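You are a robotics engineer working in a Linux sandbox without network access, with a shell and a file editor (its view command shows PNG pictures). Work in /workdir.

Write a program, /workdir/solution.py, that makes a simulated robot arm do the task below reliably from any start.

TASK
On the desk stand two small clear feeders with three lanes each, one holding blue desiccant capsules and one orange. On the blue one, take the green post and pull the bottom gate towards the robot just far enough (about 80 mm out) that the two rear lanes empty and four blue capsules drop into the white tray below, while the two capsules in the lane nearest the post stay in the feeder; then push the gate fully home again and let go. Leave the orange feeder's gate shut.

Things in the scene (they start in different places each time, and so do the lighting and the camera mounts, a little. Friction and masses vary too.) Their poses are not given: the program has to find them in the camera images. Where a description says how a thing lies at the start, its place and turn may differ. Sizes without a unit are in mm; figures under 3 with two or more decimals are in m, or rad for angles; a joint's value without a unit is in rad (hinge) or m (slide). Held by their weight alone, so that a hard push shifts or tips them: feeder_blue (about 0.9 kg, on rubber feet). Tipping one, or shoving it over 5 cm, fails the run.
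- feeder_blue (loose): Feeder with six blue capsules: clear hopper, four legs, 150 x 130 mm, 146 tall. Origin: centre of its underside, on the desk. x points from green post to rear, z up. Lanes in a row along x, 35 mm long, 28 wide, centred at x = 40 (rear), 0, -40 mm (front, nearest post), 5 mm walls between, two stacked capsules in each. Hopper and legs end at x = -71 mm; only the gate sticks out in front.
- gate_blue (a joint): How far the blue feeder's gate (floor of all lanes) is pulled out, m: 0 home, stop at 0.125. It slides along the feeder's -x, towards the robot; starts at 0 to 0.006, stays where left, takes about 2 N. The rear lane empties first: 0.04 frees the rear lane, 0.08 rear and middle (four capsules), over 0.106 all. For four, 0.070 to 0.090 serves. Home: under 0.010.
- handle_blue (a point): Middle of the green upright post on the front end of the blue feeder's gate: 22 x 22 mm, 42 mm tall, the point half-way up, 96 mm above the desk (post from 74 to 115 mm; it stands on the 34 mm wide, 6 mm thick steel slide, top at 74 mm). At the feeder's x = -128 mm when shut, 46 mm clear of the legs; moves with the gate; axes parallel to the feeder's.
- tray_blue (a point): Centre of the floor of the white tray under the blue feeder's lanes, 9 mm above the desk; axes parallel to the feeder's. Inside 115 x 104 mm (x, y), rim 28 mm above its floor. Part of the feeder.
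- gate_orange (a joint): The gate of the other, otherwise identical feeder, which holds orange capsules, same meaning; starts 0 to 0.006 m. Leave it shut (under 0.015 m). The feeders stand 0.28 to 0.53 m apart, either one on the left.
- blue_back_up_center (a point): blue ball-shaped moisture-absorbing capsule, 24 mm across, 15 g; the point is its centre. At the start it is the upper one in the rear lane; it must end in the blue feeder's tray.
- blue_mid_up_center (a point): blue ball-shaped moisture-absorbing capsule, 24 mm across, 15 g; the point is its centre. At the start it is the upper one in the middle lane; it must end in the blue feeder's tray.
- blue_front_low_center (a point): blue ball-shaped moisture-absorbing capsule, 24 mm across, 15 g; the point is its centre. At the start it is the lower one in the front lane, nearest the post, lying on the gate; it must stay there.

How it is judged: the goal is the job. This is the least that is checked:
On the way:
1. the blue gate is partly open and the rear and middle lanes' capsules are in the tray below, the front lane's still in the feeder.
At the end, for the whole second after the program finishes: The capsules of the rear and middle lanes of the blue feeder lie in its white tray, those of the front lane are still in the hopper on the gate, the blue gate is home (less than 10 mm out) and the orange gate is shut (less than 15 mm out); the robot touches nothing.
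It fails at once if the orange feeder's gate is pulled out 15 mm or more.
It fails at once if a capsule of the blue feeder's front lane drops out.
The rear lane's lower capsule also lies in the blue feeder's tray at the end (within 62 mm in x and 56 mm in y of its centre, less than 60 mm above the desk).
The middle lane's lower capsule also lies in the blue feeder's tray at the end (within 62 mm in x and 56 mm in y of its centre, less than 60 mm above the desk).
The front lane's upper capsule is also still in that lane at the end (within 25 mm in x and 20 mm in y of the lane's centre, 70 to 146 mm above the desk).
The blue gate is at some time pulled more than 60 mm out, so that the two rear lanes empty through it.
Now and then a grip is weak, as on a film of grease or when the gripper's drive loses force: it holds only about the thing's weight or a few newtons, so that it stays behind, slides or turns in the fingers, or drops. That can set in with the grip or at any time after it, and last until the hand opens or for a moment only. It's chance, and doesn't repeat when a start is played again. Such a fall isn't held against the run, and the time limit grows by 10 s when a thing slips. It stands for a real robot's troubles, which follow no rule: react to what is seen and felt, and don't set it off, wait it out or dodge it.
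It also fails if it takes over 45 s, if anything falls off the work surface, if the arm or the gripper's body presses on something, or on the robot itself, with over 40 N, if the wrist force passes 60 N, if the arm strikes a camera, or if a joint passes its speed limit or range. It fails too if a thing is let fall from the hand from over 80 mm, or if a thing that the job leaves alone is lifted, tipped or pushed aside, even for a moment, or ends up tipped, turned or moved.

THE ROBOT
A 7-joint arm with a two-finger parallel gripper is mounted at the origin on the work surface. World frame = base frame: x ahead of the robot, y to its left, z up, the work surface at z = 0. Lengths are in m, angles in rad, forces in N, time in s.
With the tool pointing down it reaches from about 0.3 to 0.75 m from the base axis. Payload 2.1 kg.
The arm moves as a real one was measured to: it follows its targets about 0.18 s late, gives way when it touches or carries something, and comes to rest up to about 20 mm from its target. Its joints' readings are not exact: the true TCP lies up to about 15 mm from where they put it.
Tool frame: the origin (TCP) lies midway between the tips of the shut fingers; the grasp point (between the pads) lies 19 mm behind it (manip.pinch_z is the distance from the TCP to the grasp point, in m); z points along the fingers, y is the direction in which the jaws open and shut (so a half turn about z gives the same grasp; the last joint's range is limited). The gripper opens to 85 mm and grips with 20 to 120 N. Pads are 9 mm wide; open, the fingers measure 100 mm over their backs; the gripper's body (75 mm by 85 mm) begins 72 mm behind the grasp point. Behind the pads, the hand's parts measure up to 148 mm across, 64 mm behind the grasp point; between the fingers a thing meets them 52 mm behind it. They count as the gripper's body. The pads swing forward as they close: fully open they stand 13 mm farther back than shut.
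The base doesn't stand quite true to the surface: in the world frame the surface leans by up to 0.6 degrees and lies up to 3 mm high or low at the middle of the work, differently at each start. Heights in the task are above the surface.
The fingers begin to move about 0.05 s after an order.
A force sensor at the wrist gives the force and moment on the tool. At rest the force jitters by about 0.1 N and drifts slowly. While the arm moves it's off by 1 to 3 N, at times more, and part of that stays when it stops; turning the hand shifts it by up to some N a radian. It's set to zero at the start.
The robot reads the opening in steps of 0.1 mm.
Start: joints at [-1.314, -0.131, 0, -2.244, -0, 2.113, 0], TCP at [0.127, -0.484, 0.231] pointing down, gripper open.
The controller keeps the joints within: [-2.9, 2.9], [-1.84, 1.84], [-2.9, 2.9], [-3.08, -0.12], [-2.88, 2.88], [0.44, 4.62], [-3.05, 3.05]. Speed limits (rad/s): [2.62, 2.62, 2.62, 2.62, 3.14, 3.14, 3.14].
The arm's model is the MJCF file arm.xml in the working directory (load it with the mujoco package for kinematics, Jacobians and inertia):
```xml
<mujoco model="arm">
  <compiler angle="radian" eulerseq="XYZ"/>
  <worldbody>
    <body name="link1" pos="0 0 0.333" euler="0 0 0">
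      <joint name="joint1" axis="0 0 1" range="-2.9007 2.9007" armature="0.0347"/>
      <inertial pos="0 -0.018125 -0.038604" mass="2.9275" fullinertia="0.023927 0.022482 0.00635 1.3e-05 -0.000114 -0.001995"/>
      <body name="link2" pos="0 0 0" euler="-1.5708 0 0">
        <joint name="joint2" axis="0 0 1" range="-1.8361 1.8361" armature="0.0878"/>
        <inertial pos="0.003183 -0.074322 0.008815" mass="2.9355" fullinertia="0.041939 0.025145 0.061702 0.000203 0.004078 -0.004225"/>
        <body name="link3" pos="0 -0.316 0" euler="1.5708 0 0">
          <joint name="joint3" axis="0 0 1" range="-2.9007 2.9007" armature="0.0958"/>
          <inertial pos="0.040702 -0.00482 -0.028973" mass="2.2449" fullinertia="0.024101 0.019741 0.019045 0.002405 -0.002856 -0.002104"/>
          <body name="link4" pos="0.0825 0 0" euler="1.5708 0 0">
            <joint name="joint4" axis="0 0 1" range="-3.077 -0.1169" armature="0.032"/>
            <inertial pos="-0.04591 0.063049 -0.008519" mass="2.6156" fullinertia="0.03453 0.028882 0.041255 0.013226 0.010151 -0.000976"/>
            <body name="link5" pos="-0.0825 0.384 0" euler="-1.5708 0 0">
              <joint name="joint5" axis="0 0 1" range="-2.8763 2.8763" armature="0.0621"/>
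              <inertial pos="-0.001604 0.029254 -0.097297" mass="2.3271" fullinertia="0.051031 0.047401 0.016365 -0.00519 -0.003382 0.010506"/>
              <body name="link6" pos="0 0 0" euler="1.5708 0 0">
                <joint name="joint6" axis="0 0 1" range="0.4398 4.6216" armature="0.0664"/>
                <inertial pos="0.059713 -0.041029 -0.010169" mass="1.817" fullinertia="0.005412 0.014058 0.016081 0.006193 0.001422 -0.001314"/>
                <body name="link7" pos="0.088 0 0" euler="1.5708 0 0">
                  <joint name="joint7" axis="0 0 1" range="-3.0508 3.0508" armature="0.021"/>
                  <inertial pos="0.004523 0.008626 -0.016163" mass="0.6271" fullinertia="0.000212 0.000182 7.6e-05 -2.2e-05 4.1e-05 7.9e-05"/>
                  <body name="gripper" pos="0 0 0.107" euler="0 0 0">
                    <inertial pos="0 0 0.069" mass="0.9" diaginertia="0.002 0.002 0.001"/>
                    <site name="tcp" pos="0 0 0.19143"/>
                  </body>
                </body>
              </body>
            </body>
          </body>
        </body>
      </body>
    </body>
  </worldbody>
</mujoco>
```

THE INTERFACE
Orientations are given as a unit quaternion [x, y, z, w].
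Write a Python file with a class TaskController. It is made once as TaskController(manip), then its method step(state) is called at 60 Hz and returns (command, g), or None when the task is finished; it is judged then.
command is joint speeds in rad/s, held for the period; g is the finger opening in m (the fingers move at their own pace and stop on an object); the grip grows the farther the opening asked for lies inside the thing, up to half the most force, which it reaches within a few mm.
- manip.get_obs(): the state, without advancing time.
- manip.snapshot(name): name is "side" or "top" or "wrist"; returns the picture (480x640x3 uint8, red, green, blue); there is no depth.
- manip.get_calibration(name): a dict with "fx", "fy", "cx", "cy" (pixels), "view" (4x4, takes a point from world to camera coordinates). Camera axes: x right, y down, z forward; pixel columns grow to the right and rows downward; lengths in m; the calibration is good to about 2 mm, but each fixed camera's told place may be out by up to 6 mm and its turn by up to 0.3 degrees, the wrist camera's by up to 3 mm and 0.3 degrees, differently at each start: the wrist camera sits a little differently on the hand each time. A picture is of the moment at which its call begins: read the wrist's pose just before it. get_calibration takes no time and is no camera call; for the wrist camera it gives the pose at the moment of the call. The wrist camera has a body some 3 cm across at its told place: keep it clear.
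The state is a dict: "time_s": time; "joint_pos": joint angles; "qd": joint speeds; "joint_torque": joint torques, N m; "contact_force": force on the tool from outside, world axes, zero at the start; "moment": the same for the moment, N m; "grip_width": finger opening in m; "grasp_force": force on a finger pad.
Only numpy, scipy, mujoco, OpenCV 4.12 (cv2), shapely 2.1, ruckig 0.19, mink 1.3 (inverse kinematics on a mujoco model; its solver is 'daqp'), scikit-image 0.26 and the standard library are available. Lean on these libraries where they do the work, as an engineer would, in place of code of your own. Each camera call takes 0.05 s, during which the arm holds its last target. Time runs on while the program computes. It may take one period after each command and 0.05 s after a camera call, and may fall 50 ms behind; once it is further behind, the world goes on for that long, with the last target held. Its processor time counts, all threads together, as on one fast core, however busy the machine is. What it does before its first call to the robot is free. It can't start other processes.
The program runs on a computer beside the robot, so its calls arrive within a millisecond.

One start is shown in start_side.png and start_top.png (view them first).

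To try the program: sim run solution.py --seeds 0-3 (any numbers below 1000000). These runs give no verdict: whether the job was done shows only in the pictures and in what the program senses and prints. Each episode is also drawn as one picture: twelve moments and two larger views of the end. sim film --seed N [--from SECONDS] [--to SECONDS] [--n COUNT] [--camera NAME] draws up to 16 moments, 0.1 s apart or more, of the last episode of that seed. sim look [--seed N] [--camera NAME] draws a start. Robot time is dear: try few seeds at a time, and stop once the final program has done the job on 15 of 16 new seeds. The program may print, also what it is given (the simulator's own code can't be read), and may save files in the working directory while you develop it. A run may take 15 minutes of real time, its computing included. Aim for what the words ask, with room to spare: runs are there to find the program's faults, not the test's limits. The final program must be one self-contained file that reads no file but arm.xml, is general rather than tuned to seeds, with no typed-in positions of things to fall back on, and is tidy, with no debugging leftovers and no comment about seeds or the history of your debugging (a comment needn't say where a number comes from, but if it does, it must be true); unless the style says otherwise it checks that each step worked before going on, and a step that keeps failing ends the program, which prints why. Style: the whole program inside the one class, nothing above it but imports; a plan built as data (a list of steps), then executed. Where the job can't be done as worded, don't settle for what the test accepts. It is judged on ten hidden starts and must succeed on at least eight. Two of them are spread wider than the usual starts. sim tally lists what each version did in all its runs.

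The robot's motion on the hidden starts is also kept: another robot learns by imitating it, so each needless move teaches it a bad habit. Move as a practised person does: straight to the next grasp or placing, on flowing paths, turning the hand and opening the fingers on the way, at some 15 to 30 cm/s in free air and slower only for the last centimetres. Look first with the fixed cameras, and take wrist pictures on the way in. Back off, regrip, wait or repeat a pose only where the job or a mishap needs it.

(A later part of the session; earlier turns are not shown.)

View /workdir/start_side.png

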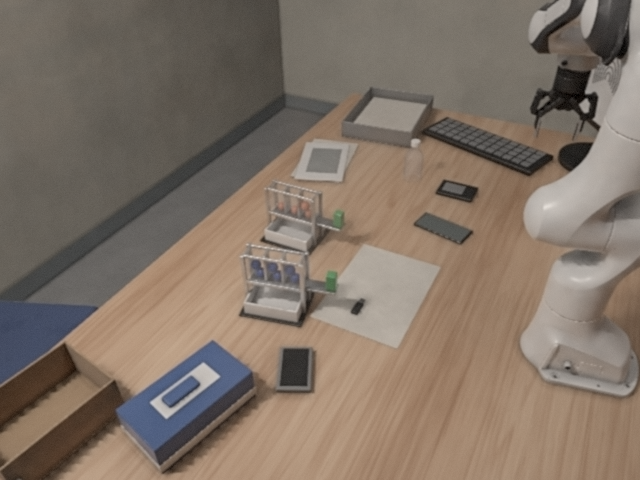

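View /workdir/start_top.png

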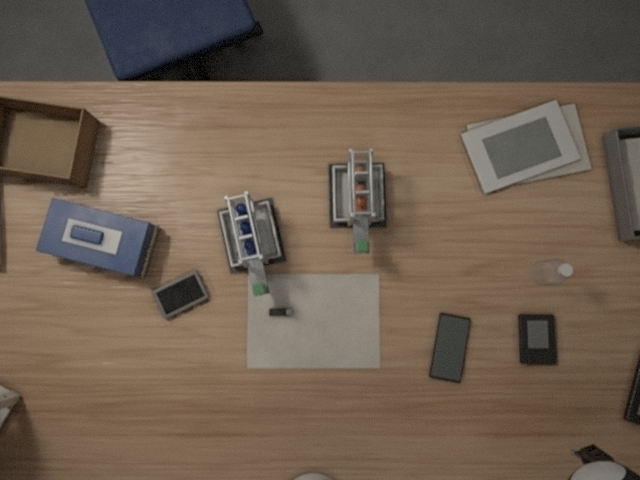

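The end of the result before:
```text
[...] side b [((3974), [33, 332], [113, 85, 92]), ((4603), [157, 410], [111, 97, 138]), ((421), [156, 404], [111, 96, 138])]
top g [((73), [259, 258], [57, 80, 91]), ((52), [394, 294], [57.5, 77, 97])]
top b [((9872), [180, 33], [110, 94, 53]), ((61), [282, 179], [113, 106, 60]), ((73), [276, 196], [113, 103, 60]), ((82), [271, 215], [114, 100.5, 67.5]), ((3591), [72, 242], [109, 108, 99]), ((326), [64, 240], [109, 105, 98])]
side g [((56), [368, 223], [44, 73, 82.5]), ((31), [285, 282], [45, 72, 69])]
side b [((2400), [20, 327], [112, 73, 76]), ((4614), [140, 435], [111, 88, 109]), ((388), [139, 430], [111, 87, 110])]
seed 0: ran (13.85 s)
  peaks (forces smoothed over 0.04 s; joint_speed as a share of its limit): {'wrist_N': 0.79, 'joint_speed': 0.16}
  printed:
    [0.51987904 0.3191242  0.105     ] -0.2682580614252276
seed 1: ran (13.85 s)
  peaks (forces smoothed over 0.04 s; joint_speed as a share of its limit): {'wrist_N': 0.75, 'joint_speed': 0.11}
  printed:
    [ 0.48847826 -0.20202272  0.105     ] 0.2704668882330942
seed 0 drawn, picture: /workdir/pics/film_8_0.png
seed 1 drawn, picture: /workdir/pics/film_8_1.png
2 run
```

```bash
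cd /workdir; cat > c.py <<'E'
import pickle,glob,cv2,numpy as np,mujoco
np.set_printoptions(precision=1,suppress=True,linewidth=200)
m=mujoco.MjModel.from_xml_path('arm.xml');d=mujoco.MjData(m)
def fk(q):
    d.qpos[:]=q;mujoco.mj_forward(m,d);return d.site_xpos[0].copy()
rows=[]
for f in sorted(glob.glob('data/q_*')):
    log,pics=pickle.load(open(f,'rb'))
    for st,q,v in log[::14]:
        print('%.2f'%st['time_s'],fk(q)*1e3,(fk(st['joint_pos'])-fk(q))*1e3,(st['joint_pos']-q)*1e3,st['contact_force'])
    rows.append(np.hstack([pics[i][3] for i in (3,7,9)]))
cv2.imwrite('m.png',np.vstack(rows)[...,::-1])
E
python c.py; python -c "import matplotlib"
```

View /workdir/m.png

```text
0.00 [ 126.7 -482.2  229.8] [-0.1 -0.  -0. ] [-0.1  2.5 -0.   3.5 -0.  -4.2 -0. ] [0. 0. 0.]
0.33 [ 140.5 -479.6  229.6] [-13.6  -2.6   0.1] [-12.9  -1.  -14.4  -0.   -2.2  -4.2 -11.2] [-0.6 -0.3 -0.1]
0.57 [ 175.6 -471.   229.3] [-35.4  -7.5   0.5] [-32.6  -9.9 -37.4  -9.1  -7.3  -4.1 -39.9] [-0.9  0.4 -1. ]
0.80 [ 227.9 -453.   228.7] [-50.3 -13.1  -0.1] [-44.5 -20.8 -53.1 -23.  -13.6  -2.3 -55.6] [-1.3  0.  -0.5]
1.03 [ 292.  -421.5  228. ] [-59.9 -22.3  -1.8] [-53.5 -30.1 -64.8 -39.  -14.5   5.1 -63.9] [-1.1  0.4  0.4]
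1.27 [ 361.2 -373.3  227.2] [-63.9 -36.5  -1.9] [-61.4 -33.9 -74.4 -44.3 -11.9   7.1 -72.3] [-1.9 -0.1 -0.2]
1.50 [ 428.  -307.   226.3] [-61.3 -52.5  -2. ] [-67.2 -34.8 -80.9 -45.4  -8.2   8.5 -79.2] [-1.5  0.7 -0.2]
1.73 [ 485.2 -224.1  225.3] [-52.2 -66.5  -2.2] [-71.  -35.9 -84.1 -46.3  -1.2  10.3 -85. ] [-1.1  0.3 -0.3]
1.97 [ 526.7 -129.   224.3] [-38.3 -75.7  -2.2] [-73.2 -38.5 -84.4 -47.4  12.3  12.6 -91.4] [-1.5 -0.9 -0.4]
2.20 [549.2 -28.3 223.4] [-22.2 -78.   -2.1] [-73.9 -42.9 -81.4 -48.9  32.8  15.5 -98.1] [-4.1 -0.4 -0.1]
2.43 [552.7  70.2 222.5] [ -7.4 -75.3  -2. ] [ -72.9  -48.1  -75.1  -50.2   46.9   19.3 -100.3] [-3.1  0.  -0.8]
2.67 [540.7 159.3 221.7] [  4.5 -68.4  -2.2] [-69.5 -51.8 -65.3 -50.7  50.5  23.9 -95.7] [-4.  -0.2 -0.4]
2.90 [519.3 233.2 221. ] [ 11.9 -57.   -2.4] [-63.  -53.2 -52.8 -50.3  50.9  29.1 -87. ] [-4.2 -1.2  0.2]
3.13 [495.8 288.1 220.4] [ 13.6 -42.3  -2.7] [-51.7 -51.1 -39.  -48.6  47.4  34.1 -73.5] [-5.3 -0.9 -0.1]
3.37 [477.9 321.8 220.1] [  9.4 -25.4  -3. ] [-33.9 -44.7 -25.1 -45.2  40.   37.8 -55.4] [-5.6 -1.8 -0.3]
3.60 [471.7 332.4 220. ] [ 0.5 -6.9 -3.4] [ -9.6 -34.2 -11.4 -39.6  29.5  38.7 -33.3] [-6.2 -1.3 -0.9]
3.88 [471.7 332.4 220. ] [-2.9 -0.1 -3.6] [ -0.4 -26.8  -6.4 -34.8  24.4  37.1 -26. ] [-5.4 -2.  -0.2]
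4.12 [471.7 332.4 220. ] [-2.4  0.3 -4. ] [ -0.4 -23.   -6.4 -32.6  23.6  36.7 -26. ] [-5.5 -1.8 -0.2]
4.35 [471.7 332.4 220. ] [-2.4  0.4 -4. ] [ -0.4 -22.5  -6.4 -32.2  23.5  36.6 -26. ] [-5.5 -1.7 -0.2]
4.63 [477.7 330.7 212.2] [-8.2  1.8  3.7] [ -7.9 -50.3   4.3 -37.2  47.9  25.  -35. ] [-5.7 -1.6 -0.1]
4.87 [493.4 326.4 191.9] [-18.8   0.6  17.3] [-28.9 -97.8  32.4 -49.8  75.5  -2.  -42. ] [-5.9 -2.   0.2]
5.10 [507.4 322.6 173.7] [-18.3  -4.   16.4] [-34.2 -90.2  33.7 -52.1  63.7  -8.4 -38.1] [-6.2 -1.8 -0.6]
5.38 [510.2 321.8 170. ] [-7.7 -5.6 -2.6] [-19.6 -21.2   9.1 -31.   23.3   8.7 -28.8] [-5.1 -1.6 -0.4]
5.62 [510.2 321.8 170. ] [-6.3 -3.1 -4.3] [-15.3  -8.8   6.9 -22.7  20.    9.2 -27. ] [-5.8 -1.8  0.1]
5.85 [510.2 321.8 170. ] [-6.2 -1.3 -3.3] [-12.5  -8.8   7.  -20.3  20.    9.1 -25.4] [-5.5 -1.7 -0.2]
6.13 [510.3 321.7 169.6] [-6.3 -1.3 -2.9] [-12.8  -9.6   7.4 -20.2  20.7   8.5 -25.7] [-5.5 -1.7 -0.2]
6.37 [513.  321.  159.9] [-8.4 -1.3  6.5] [-20.5 -30.1  17.7 -18.9  36.3  -7.1 -32.6] [-5.4 -1.8  0.1]
6.60 [517.1 319.9 145.1] [-9.2 -2.5 14.4] [-23.8 -47.9  23.1 -18.6  44.5 -20.3 -35.7] [-5.7 -2.1  0.2]
6.83 [519.8 319.2 135.4] [-7.9 -3.   8.4] [-19.7 -33.8  16.7 -19.4  34.4 -11.2 -31.7] [-5.2 -2.  -0.3]
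7.12 [519.9 319.1 135. ] [-6.7 -3.1 -2.8] [-13.7  -8.9   6.6 -19.5  20.2   3.5 -26.7] [-5.6 -1.5 -0.1]
7.35 [519.9 319.1 135. ] [-6.9 -2.4 -2.7] [-12.5  -8.6   6.5 -18.9  20.2   3.6 -26. ] [-5.3 -1.7  0. ]
7.58 [519.9 319.1 135. ] [-6.9 -2.2 -2.6] [-12.1  -8.6   6.5 -18.8  20.2   3.6 -25.8] [-5.2 -1.9 -0.1]
7.87 [518.2 319.6 135. ] [-5.2 -2.7 -2.6] [-11.2  -4.9   4.6 -13.7  18.3   1.5 -27.1] [-5.2 -1.9 -0.2]
8.10 [508.3 322.3 135. ] [ 4.  -4.4 -2.6] [ -4.4  15.8  -6.9  14.9   7.1 -10.4 -32.3] [-5.  -1.7  0.1]
8.33 [492.7 326.6 135. ] [15.2 -3.1 -3.1] [  8.1  48.5 -20.3  54.6 -12.  -25.5 -32.9] [-5.1 -2.7  0.7]
8.57 [474.9 331.5 135. ] [20.1 -0.1 -6.3] [ 15.7  75.4 -25.5  73.4 -35.8 -29.  -24.8] [-5.  -2.  -0.4]
8.80 [458.3 336.  135. ] [18.5  2.3 -6.1] [ 22.1  76.7 -28.7  71.6 -41.5 -28.5 -18.8] [-5.2 -1.6 -0.3]
9.03 [446.5 339.3 135. ] [13.4  4.  -4.9] [ 25.8  64.  -27.9  58.3 -36.3 -24.6 -14.5] [-5.7 -2.3  0.6]
9.32 [442.7 340.3 135. ] [ 4.4  4.8 -4.6] [ 23.4  41.  -18.5  32.6 -23.6 -15.2 -10.2] [-5.6 -1.7 -0.1]
9.55 [442.7 340.3 135. ] [ 2.8  3.7 -4.7] [ 21.3  34.2 -16.7  25.2 -21.2 -12.3  -9.7] [-5.4 -2.  -0.3]
9.78 [442.7 340.3 135. ] [ 3.2  3.  -4.9] [ 19.7  34.2 -16.7  24.8 -21.1 -11.9  -9.7] [-5.5 -2.3 -0.2]
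10.02 [442.7 340.3 135. ] [ 3.3  3.  -4.8] [ 19.7  34.2 -16.7  24.8 -21.2 -11.9  -9.7] [-5.6 -2.3  0. ]
10.30 [447.1 339.1 135. ] [-1.1  4.2 -4.9] [ 18.2  24.7 -10.6  14.3 -13.6  -7.5  -8. ] [-5.5 -2.3  0. ]
10.53 [459.4 335.7 135. ] [-11.7   5.3  -4.8] [  8.9  -1.7   6.1 -16.1   6.7   5.   -2.7] [-5.6 -1.8 -0.1]
10.77 [476.2 331.1 135. ] [-20.8   4.   -3.7] [ -0.7 -37.3  16.2 -52.8  31.5  22.8   5.9] [-6.1 -1.9 -0. ]
11.00 [494.  326.3 135. ] [-20.8   3.3  -0.2] [ -8.3 -60.5  19.1 -73.6  36.5  42.7  16.8] [-5.4 -1.7 -0.5]
11.23 [509.2 322.  135. ] [-17.7   2.7  -0.9] [-15.5 -55.2  19.4 -75.3  29.3  51.7  26. ] [-5.6 -1.3 -0.1]
11.47 [518.6 319.5 135. ] [-12.    1.   -1.9] [-19.  -38.8  15.8 -60.6  21.6  46.8  23.6] [-5.4 -1.9 -0.8]
11.75 [519.9 319.1 135. ] [-4.5  0.4 -2.5] [-15.  -17.3   7.8 -35.3  13.6  36.9  18.7] [-5.  -2.1 -0.1]
11.98 [519.9 319.1 135. ] [-4.3  1.4 -2.6] [-12.9 -14.6   7.3 -32.1  13.1  35.3  18.7] [-5.  -1.7 -0.2]
12.22 [519.9 319.1 135. ] [-4.5  1.7 -2.5] [-12.2 -14.6   7.3 -31.9  13.1  35.   18.7] [-5.2 -1.6 -0.3]
0.00 [ 126.7 -482.2  229.8] [-0. -0. -0.] [-0.   2.5 -0.   3.5  0.  -4.2  0. ] [0. 0. 0.]
0.33 [ 132.6 -480.5  229.6] [-6.  -1.7  0.1] [-6.8  2.7 -5.6  4.1 -0.9 -4.6 11.2] [-0.1 -0.1 -0.1]
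0.57 [ 147.9 -475.7  229.3] [-15.4  -4.8   0.3] [-16.4   3.3 -15.3   5.4  -3.1  -5.6  38.7] [0.2 0.3 0.5]
0.80 [ 170.7 -467.5  228.7] [-20.7  -7.5   0.5] [-21.7   4.2 -20.5   7.   -6.5  -7.2  59.8] [-0.1 -0.1 -0. ]
1.03 [ 199.2 -455.4  228. ] [-25.3 -10.7   0.5] [-26.7   5.5 -25.    8.7 -11.   -9.2  73.9] [ 0.1 -0.   0.8]
1.27 [ 231.4 -439.1  227.2] [-28.7 -14.4   0.5] [-30.7   7.2 -28.5  10.7 -16.3 -11.5  85.1] [0.8 1.1 0.2]
1.50 [ 265.4 -418.5  226.3] [-30.2 -18.4   0.4] [-33.2   9.1 -30.7  12.4 -21.6 -12.6  94. ] [ 1.1  1.2 -0.3]
1.73 [ 299.2 -394.   225.3] [-29.4 -21.9   0. ] [-34.7  11.4 -31.8  13.9 -22.6 -12.7  98.8] [ 1.2  2.2 -0.3]
1.97 [ 331.3 -366.3  224.3] [-27.1 -24.7  -0.3] [-35.   14.  -31.8  15.6 -22.8 -12.7 100.8] [1.5 3.4 0.3]
2.20 [ 360.3 -336.6  223.4] [-23.8 -26.3  -0.8] [-34.   16.7 -30.8  17.1 -23.  -12.7 100.3] [ 2.4  3.4 -0.8]
2.43 [ 385.2 -306.6  222.5] [-19.8 -26.6  -1.3] [-31.8  19.4 -28.6  18.5 -23.1 -12.6  97.2] [ 1.3  2.9 -0.1]
2.67 [ 405.5 -277.9  221.7] [-15.4 -25.4  -1.9] [-28.2  22.1 -25.5  19.8 -23.2 -12.4  91.4] [1.6 4.3 0.8]
2.90 [ 421.  -252.6  221. ] [-11.  -22.5  -2.5] [-23.3  24.5 -21.3  20.9 -23.1 -12.1  83. ] [ 1.   5.  -0.1]
3.13 [ 431.9 -232.5  220.4] [ -6.8 -18.1  -3. ] [-17.1  26.5 -16.2  21.5 -22.8 -11.8  71.9] [0.9 5.2 0.4]
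3.37 [ 438.3 -219.6  220.1] [ -2.9 -12.3  -3.5] [ -9.5  27.7 -10.1  21.8 -22.2 -11.4  58.1] [ 0.7  5.5 -0.2]
3.60 [ 440.3 -215.4  220. ] [ 0.8 -5.2 -4. ] [ -0.6  28.1  -3.   21.5 -21.4 -10.9  41.6] [ 1.2  5.5 -0.5]
3.88 [ 440.3 -215.4  220. ] [ 2.  -2.6 -4.1] [  2.6  28.1  -0.2  21.3 -21.3 -10.7  31.9] [ 0.9  5.7 -0.3]
4.12 [ 440.3 -215.4  220. ] [ 2.  -2.6 -4.1] [  2.6  28.1  -0.2  21.2 -21.2 -10.7  30.9] [ 0.7  5.8 -0.2]
4.35 [ 440.3 -215.4  220. ] [ 2.  -2.6 -4.1] [  2.6  28.1  -0.2  21.2 -21.2 -10.7  30.8] [ 0.5  5.8 -0.2]
4.63 [ 446.3 -213.7  212.2] [-3.9 -4.3  3.6] [  0.2   4.   -8.1  17.1 -12.8 -29.   15.6] [ 0.8  5.5 -0.1]
4.87 [ 462.  -209.4  191.9] [-15.4  -6.1  19.2] [ -6.8 -56.4 -18.   -5.9  13.7 -52.5 -26.1] [0.6 5.4 0.6]
5.10 [ 476.  -205.5  173.7] [-15.6  -1.6  18.3] [ -8.9 -69.1 -13.4 -24.6  41.9 -39.5 -56.7] [1.1 5.9 0.3]
5.38 [ 478.8 -204.7  170. ] [-8.   4.1 -3.3] [ -1.6 -16.9  -3.9 -27.1  26.4   5.2 -33.2] [ 0.8  5.4 -0.8]
5.62 [ 478.8 -204.7  170. ] [-5.8  3.9 -4.5] [ -1.2  -9.   -3.4 -21.8  24.8   7.5 -31.4] [0.3 5.6 0.2]
5.85 [ 478.8 -204.7  170. ] [-4.8  3.5 -3.6] [ -1.2  -9.   -3.4 -19.6  24.8   7.5 -31.4] [0.6 5.3 0.3]
6.13 [ 479.  -204.7  169.6] [-4.9  3.5 -3.2] [ -1.3  -9.9  -3.5 -19.5  25.3   6.6 -31.8] [0.6 5.3 0.2]
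6.37 [ 481.6 -203.9  159.9] [-7.7  2.5  6.3] [ -3.7 -31.6  -5.2 -16.9  35.2 -16.  -42. ] [0.2 5.3 0.1]
6.60 [ 485.7 -202.8  145.1] [-9.   1.2 14.2] [ -5.7 -48.8  -5.  -14.6  41.4 -32.1 -47.8] [0.7 5.5 0.2]
6.83 [ 488.4 -202.1  135.4] [-7.2  1.6  8. ] [ -4.1 -32.9  -3.9 -14.2  35.2 -19.4 -41.6] [ 0.6  5.8 -0.7]
7.12 [ 488.5 -202.   135. ] [-5.3  2.8 -2.9] [ -1.7  -6.4  -3.9 -14.2  24.9   0.7 -32.4] [ 0.4  5.4 -0. ]
7.35 [ 488.5 -202.   135. ] [-5.2  2.8 -3. ] [ -1.7  -6.1  -3.9 -14.2  24.9   1.2 -32.4] [0.4 5.1 0.2]
7.58 [ 488.5 -202.   135. ] [-5.2  2.8 -3. ] [ -1.6  -6.1  -3.9 -14.2  24.9   1.3 -32.4] [0.4 5.1 0.3]
7.87 [ 486.8 -202.5  135. ] [-3.5  3.3 -3. ] [ -0.1  -2.   -3.1  -9.3  22.5  -0.  -28.7] [0.5 5.2 0.4]
8.10 [ 476.9 -205.2  135. ] [ 6.4  6.  -3. ] [ 8.5 21.5  1.4 18.8  9.2 -7.  -7. ] [0.5 5.1 0.4]
8.33 [ 461.3 -209.5  135. ] [19.   8.6 -4.4] [ 17.8  57.3   7.9  57.5 -11.6 -16.7  27.8] [1.2 5.4 0.2]
8.57 [ 443.5 -214.5  135. ] [22.6  6.5 -7.3] [ 17.7  77.7  11.5  73.1 -34.3 -18.6  62.5] [ 1.   5.3 -0.3]
8.80 [ 427.  -219.1  135. ] [20.8  4.7 -6.9] [ 15.1  74.6  12.3  69.2 -39.7 -17.8  67.1] [0.9 5.1 0. ]
9.03 [ 415.1 -222.4  135. ] [15.9  3.5 -6.1] [ 11.9  61.2  10.   54.9 -34.  -15.2  58.3] [ 0.8  5.2 -0.2]
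9.32 [ 411.4 -223.4  135. ] [ 6.5  1.4 -5.7] [  7.7  38.4   2.7  29.7 -25.3 -10.5  40.5] [0.6 5.6 0. ]
9.55 [ 411.4 -223.4  135. ] [ 4.2  1.4 -5.4] [  7.3  31.5   1.4  22.4 -23.8  -8.8  37.7] [1.1 5.5 0.1]
9.78 [ 411.4 -223.4  135. ] [ 4.2  1.4 -5.5] [  7.3  31.5   1.4  22.2 -23.9  -8.5  37.7] [1.1 5.4 0.1]
10.02 [ 411.4 -223.4  135. ] [ 4.2  1.4 -5.5] [  7.3  31.5   1.4  22.2 -23.9  -8.5  37.7] [0.9 5.5 0.1]
10.30 [ 415.7 -222.2  135. ] [-0.1  0.1 -5.4] [  5.   21.9  -2.8  11.6 -19.3  -6.8  27.6] [1.  5.3 0.1]
10.53 [ 428.  -218.8  135. ] [-11.4  -3.4  -5.2] [ -1.8  -5.3 -13.1 -18.9  -5.8   0.9  -0.7] [ 0.8  5.4 -0. ]
10.77 [ 444.8 -214.1  135. ] [-22.  -4.  -3.] [ -9.6 -42.5 -15.2 -56.1  14.3  10.8 -39.3] [ 0.   5.6 -0.2]
11.00 [ 462.6 -209.2  135. ] [-22.7  -1.9   0.1] [-11.  -62.1 -13.  -72.5  37.   20.6 -61.2] [0.7 5.  0.3]
11.23 [ 477.8 -205.   135. ] [-18.9  -0.4  -0.7] [-10.1 -56.3  -9.7 -70.9  41.9  30.3 -59.2] [0.6 5.7 0.3]
11.47 [ 487.2 -202.4  135. ] [-11.8   0.5  -2. ] [ -6.8 -39.2  -6.6 -57.1  35.4  37.  -47.6] [ 1.3  5.3 -0.1]
11.75 [ 488.5 -202.   135. ] [-2.8  2.1 -3.1] [ -0.9 -16.   -3.6 -33.3  26.3  36.3 -32.7] [ 0.9  5.6 -0.1]
11.98 [ 488.5 -202.   135. ] [-1.9  1.9 -3.1] [ -0.8 -13.2  -3.6 -30.   25.9  35.1 -32.2] [0.7 5.  0. ]
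12.22 [ 488.5 -202.   135. ] [-1.9  1.9 -3.1] [ -0.8 -13.2  -3.6 -29.9  25.9  34.9 -32.3] [0.7 5.1 0.1]
Traceback (most recent call last):
  File "<string>", line 1, in <module>
    import matplotlib
ModuleNotFoundError: No module named 'matplotlib'
```

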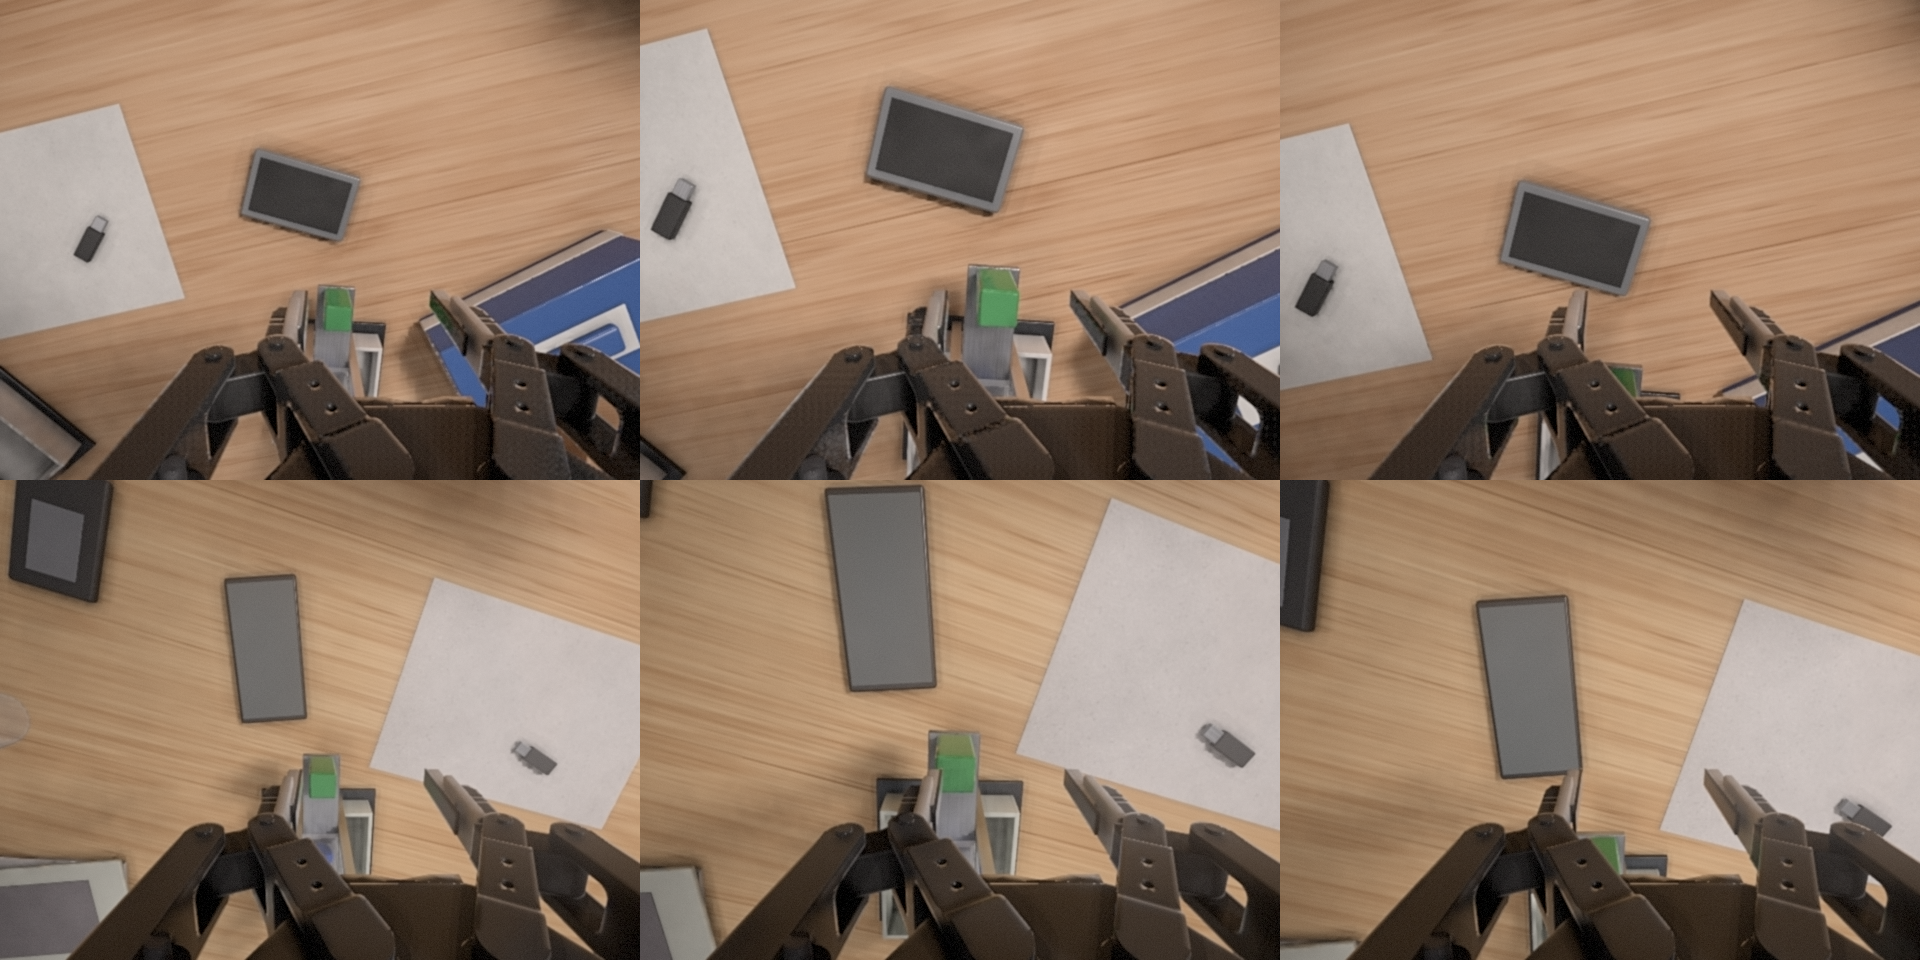

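```bash
cd /workdir; cat > ident.py <<'E'
import pickle,glob,numpy as np,mujoco
from scipy.optimize import least_squares
np.set_printoptions(precision=2,suppress=True,linewidth=200)
class Arm:
    def __init__(s,x,q):
        s.m=mujoco.MjModel.from_xml_path('arm.xml');s.d=mujoco.MjData(s.m);s.m.opt.gravity[:]=0;s.m.opt.timestep=1/240
        s.x=x=np.exp(x);s.d.qpos[:]=q;s.t=q.copy();s.F=np.zeros(3)
    def step(s,v):
        m,d,x=s.m,s.d,s.x;h=1/240
        for _ in range(4):
            s.t+=v*h
            mujoco.mj_forward(m,d);J=np.zeros((6,7));mujoco.mj_jac(m,d,J[:3],J[3:],d.xpos[-1],m.nbody-1)
            K=J.T@np.diag([x[0]]*3+[x[1]]*3)@J+np.diag([40,30,50,25,35,25,10])*x[2]
            B=J.T@np.diag([x[3]]*3+[x[4]]*3)@J+np.diag([4,6,5,5,3,2,1])*x[5]
            M=np.zeros((7,7));mujoco.mj_fullM(m,d,M) if hasattr(d,'M') and not hasattr(d,'qM') else mujoco.mj_fullM(m,M,d.qM)
            mujoco.mj_jacSite(m,d,J[:3],J[3:],0)
            B=B+np.diag(x[6:13]/(np.abs(d.qvel)+.002))
            d.qvel[:]=np.linalg.solve(M+h*B,M@d.qvel+h*(K@(s.t-d.qpos)-d.qfrc_bias+J[:3].T@s.F));d.qpos[:]+=h*d.qvel
def res(x,logs):
    r=[]
    for log in logs:
        a=Arm(x,log[0][0]['joint_pos']);t=log[0][0]['time_s']
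        for st,q,v in log:
            while t<st['time_s']-.008:a.step(np.zeros(7));t+=1/60
            r.append(a.d.qpos-st['joint_pos']);a.step(v);t+=1/60
    return np.ravel(r)*1e3
if __name__=='__main__':
    logs=[pickle.load(open(f,'rb'))[0] for f in sorted(glob.glob('data/q_*'))]
    x=np.log([750,15,1,37,2,1,.6,.8,.6,.9,.6,.3,.4]);print(res(x,logs).std())
    o=least_squares(res,x,args=(logs,),max_nfev=12,diff_step=1e-3);print(np.exp(o.x),o.fun.reshape(-1,7).std(0));np.save('armx.npy',o.x)
E
time python ident.py
cat > d.py <<'E'
import pickle,glob,cv2,numpy as np
rows=[];r2=[]
for f in sorted(glob.glob('data/q_*')):
    log,pics=pickle.load(open(f,'rb'))
    c=[pics[i][3][230:410,240:420] for i in (3,7)]
    o=[]
    for im in c:
        x=im.astype(float);g=(x[...,1]-np.maximum(x[...,0],x[...,2]))/(x.sum(2)/3+10)
        o+=[im,np.repeat(np.clip(g*400+100,0,255)[...,None],3,2).astype('u1')]
    rows.append(cv2.resize(np.hstack(o),(1920,480),interpolation=cv2.INTER_CUBIC))
    r2+=[cv2.resize(pics[i][3][100:400,80:480],(480,360)) for i in (-1,-2)]
cv2.imwrite('m.png',np.vstack(rows+[np.hstack(r2)])[...,::-1])
E
python d.py
```

View /workdir/m.png

```text
Traceback (most recent call last):
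  File "/workdir/ident.py", line 29, in <module>
    x=np.log([750,15,1,37,2,1,.6,.8,.6,.9,.6,.3,.4]);print(res(x,logs).std())
                                                           ~~~^^^^^^^^
  File "/workdir/ident.py", line 25, in res
    r.append(a.d.qpos-st['joint_pos']);a.step(v);t+=1/60
                                       ~~~~~~^^^
  File "/workdir/ident.py", line 15, in step
    M=np.zeros((7,7));mujoco.mj_fullM(m,d,M) if hasattr(d,'M') and not hasattr(d,'qM') else mujoco.mj_fullM(m,M,d.qM)
                                                                                            ~~~~~~~~~~~~~~~^^^^^^^^^^
TypeError: mj_fullM(): incompatible function arguments. The following argument types are supported:
    1. (m: mujoco._structs.MjModel, d: mujoco._structs.MjData, dst: typing.Annotated[numpy.typing.NDArray[numpy.float64], "[m, n]", "flags.writeable", "flags.c_contiguous"]) -> None

Invoked with: <mujoco._structs.MjModel object at 0x7fc019341d30>, array([[0., 0., 0., 0., 0., 0., 0.],
       [0., 0., 0., 0., 0., 0., 0.],
       [0., 0., 0., 0., 0., 0., 0.],
       [0., 0., 0., 0., 0., 0., 0.],
       [0., 0., 0., 0., 0., 0., 0.],
       [0., 0., 0., 0., 0., 0., 0.],
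       [0., 0., 0., 0., 0., 0., 0.]]), array([ 1.26,  2.06, -0.01,  1.41, -0.01,  1.25,  1.17, -0.02, -0.97, -0.02,  0.1 ,  0.02,  0.02, -0.01,  0.02,  0.13,  0.  ,  0.19, -0.  , -0.13, -0.  ,  0.02,  0.  ,  0.  , -0.  , -0.  , -0.  ,
       -0.  ])

real	0m0.530s
user	0m0.974s
sys	0m0.102s
```

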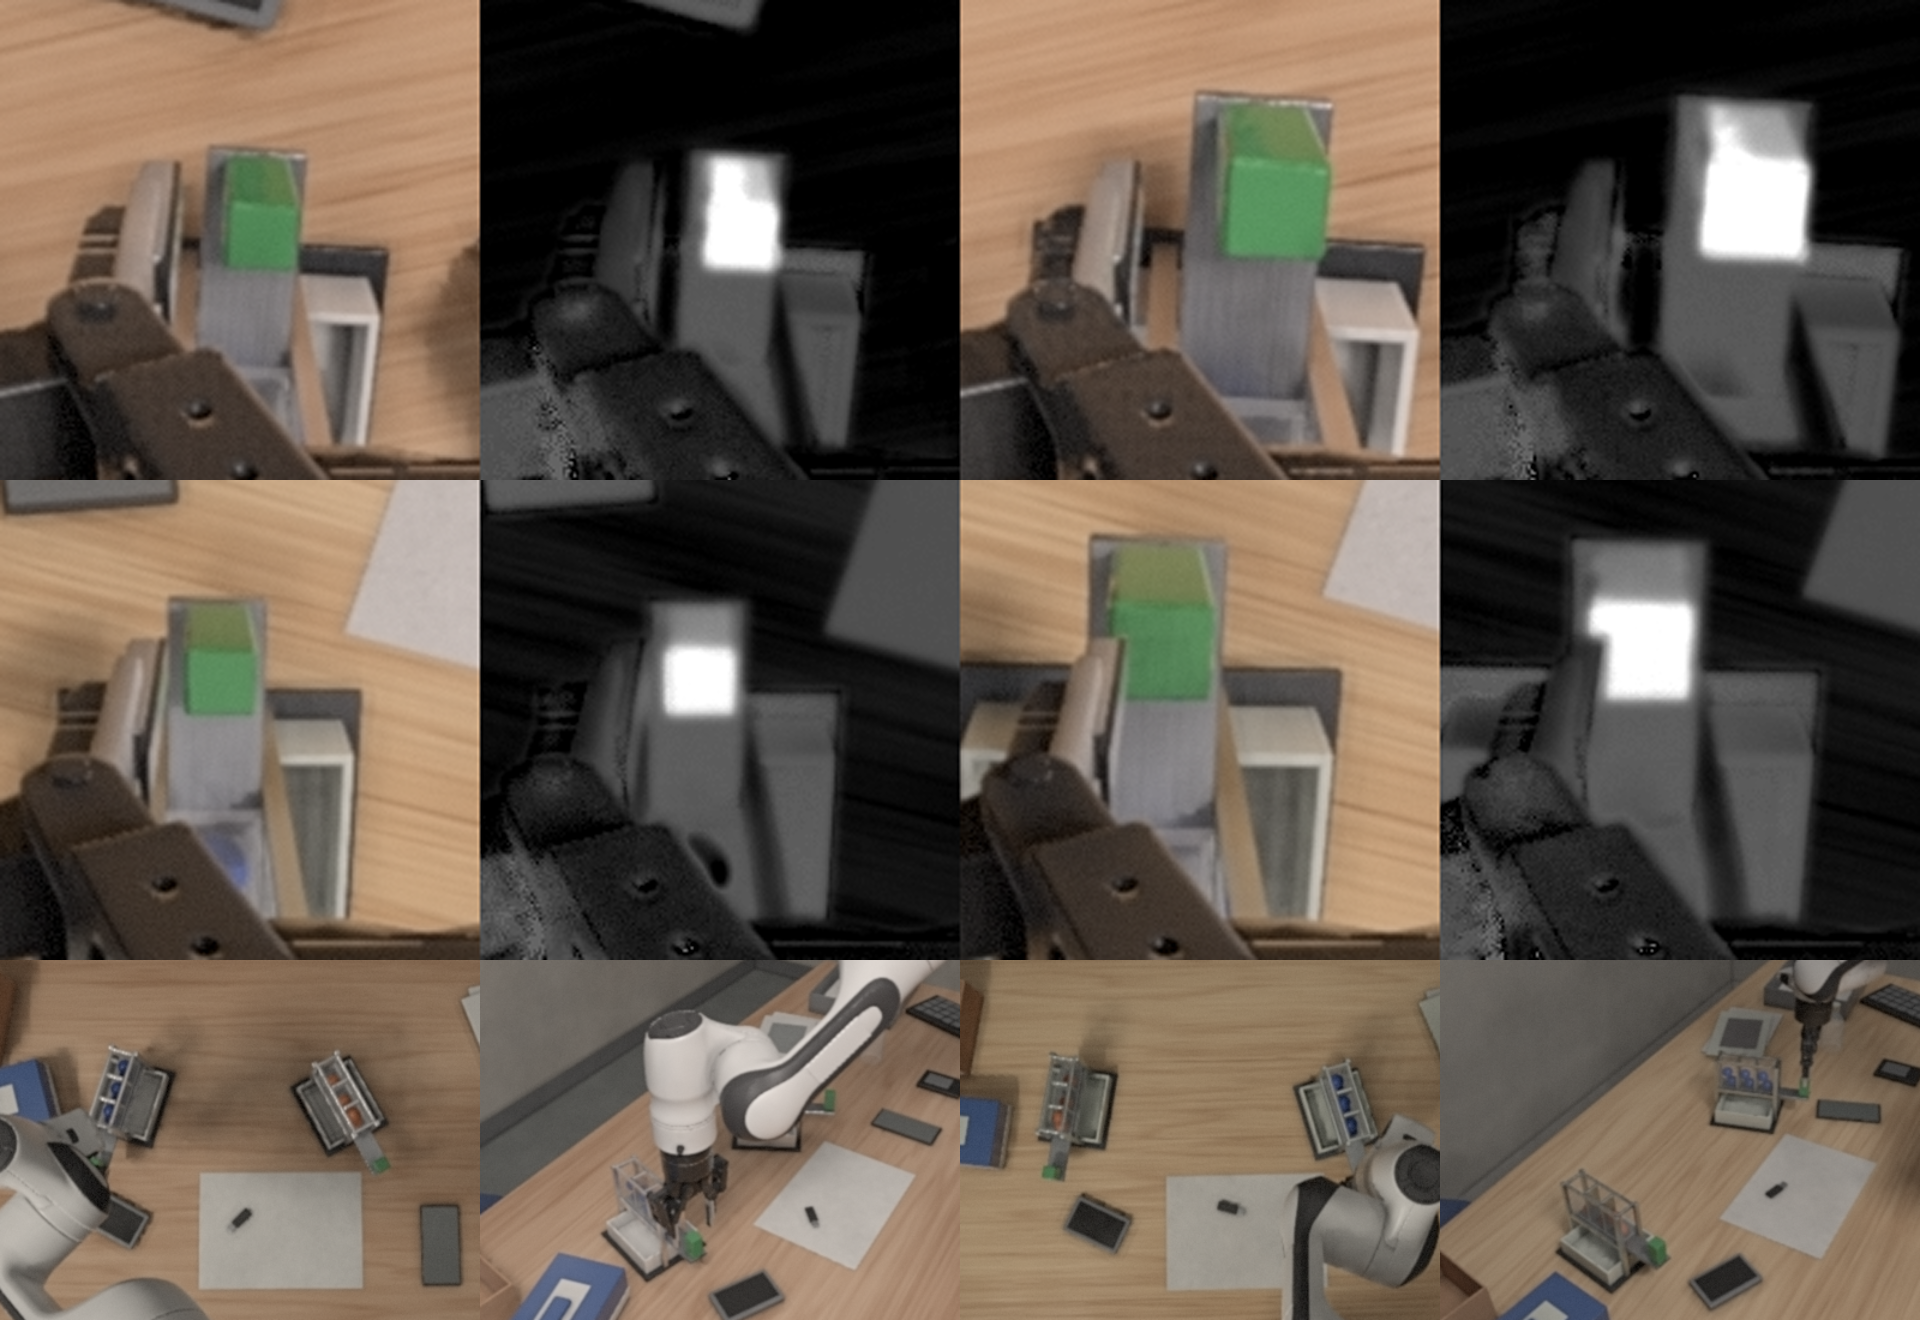

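```bash
cd /workdir; sed -i "s/;mujoco.mj_fullM(m,d,M) if.*/;mujoco.mj_fullM(m,d,M)/" ident.py; time OMP_NUM_THREADS=1 python ident.py
```

```text
15.084142339607064
[291.36   7.37   0.44  49.05   1.5    0.54   0.33   0.54   0.41   0.82   0.45   0.15   0.28] [2.61 4.35 2.26 2.49 2.65 5.99 3.01]

real	0m27.821s
user	0m27.512s
sys	0m0.100s
```

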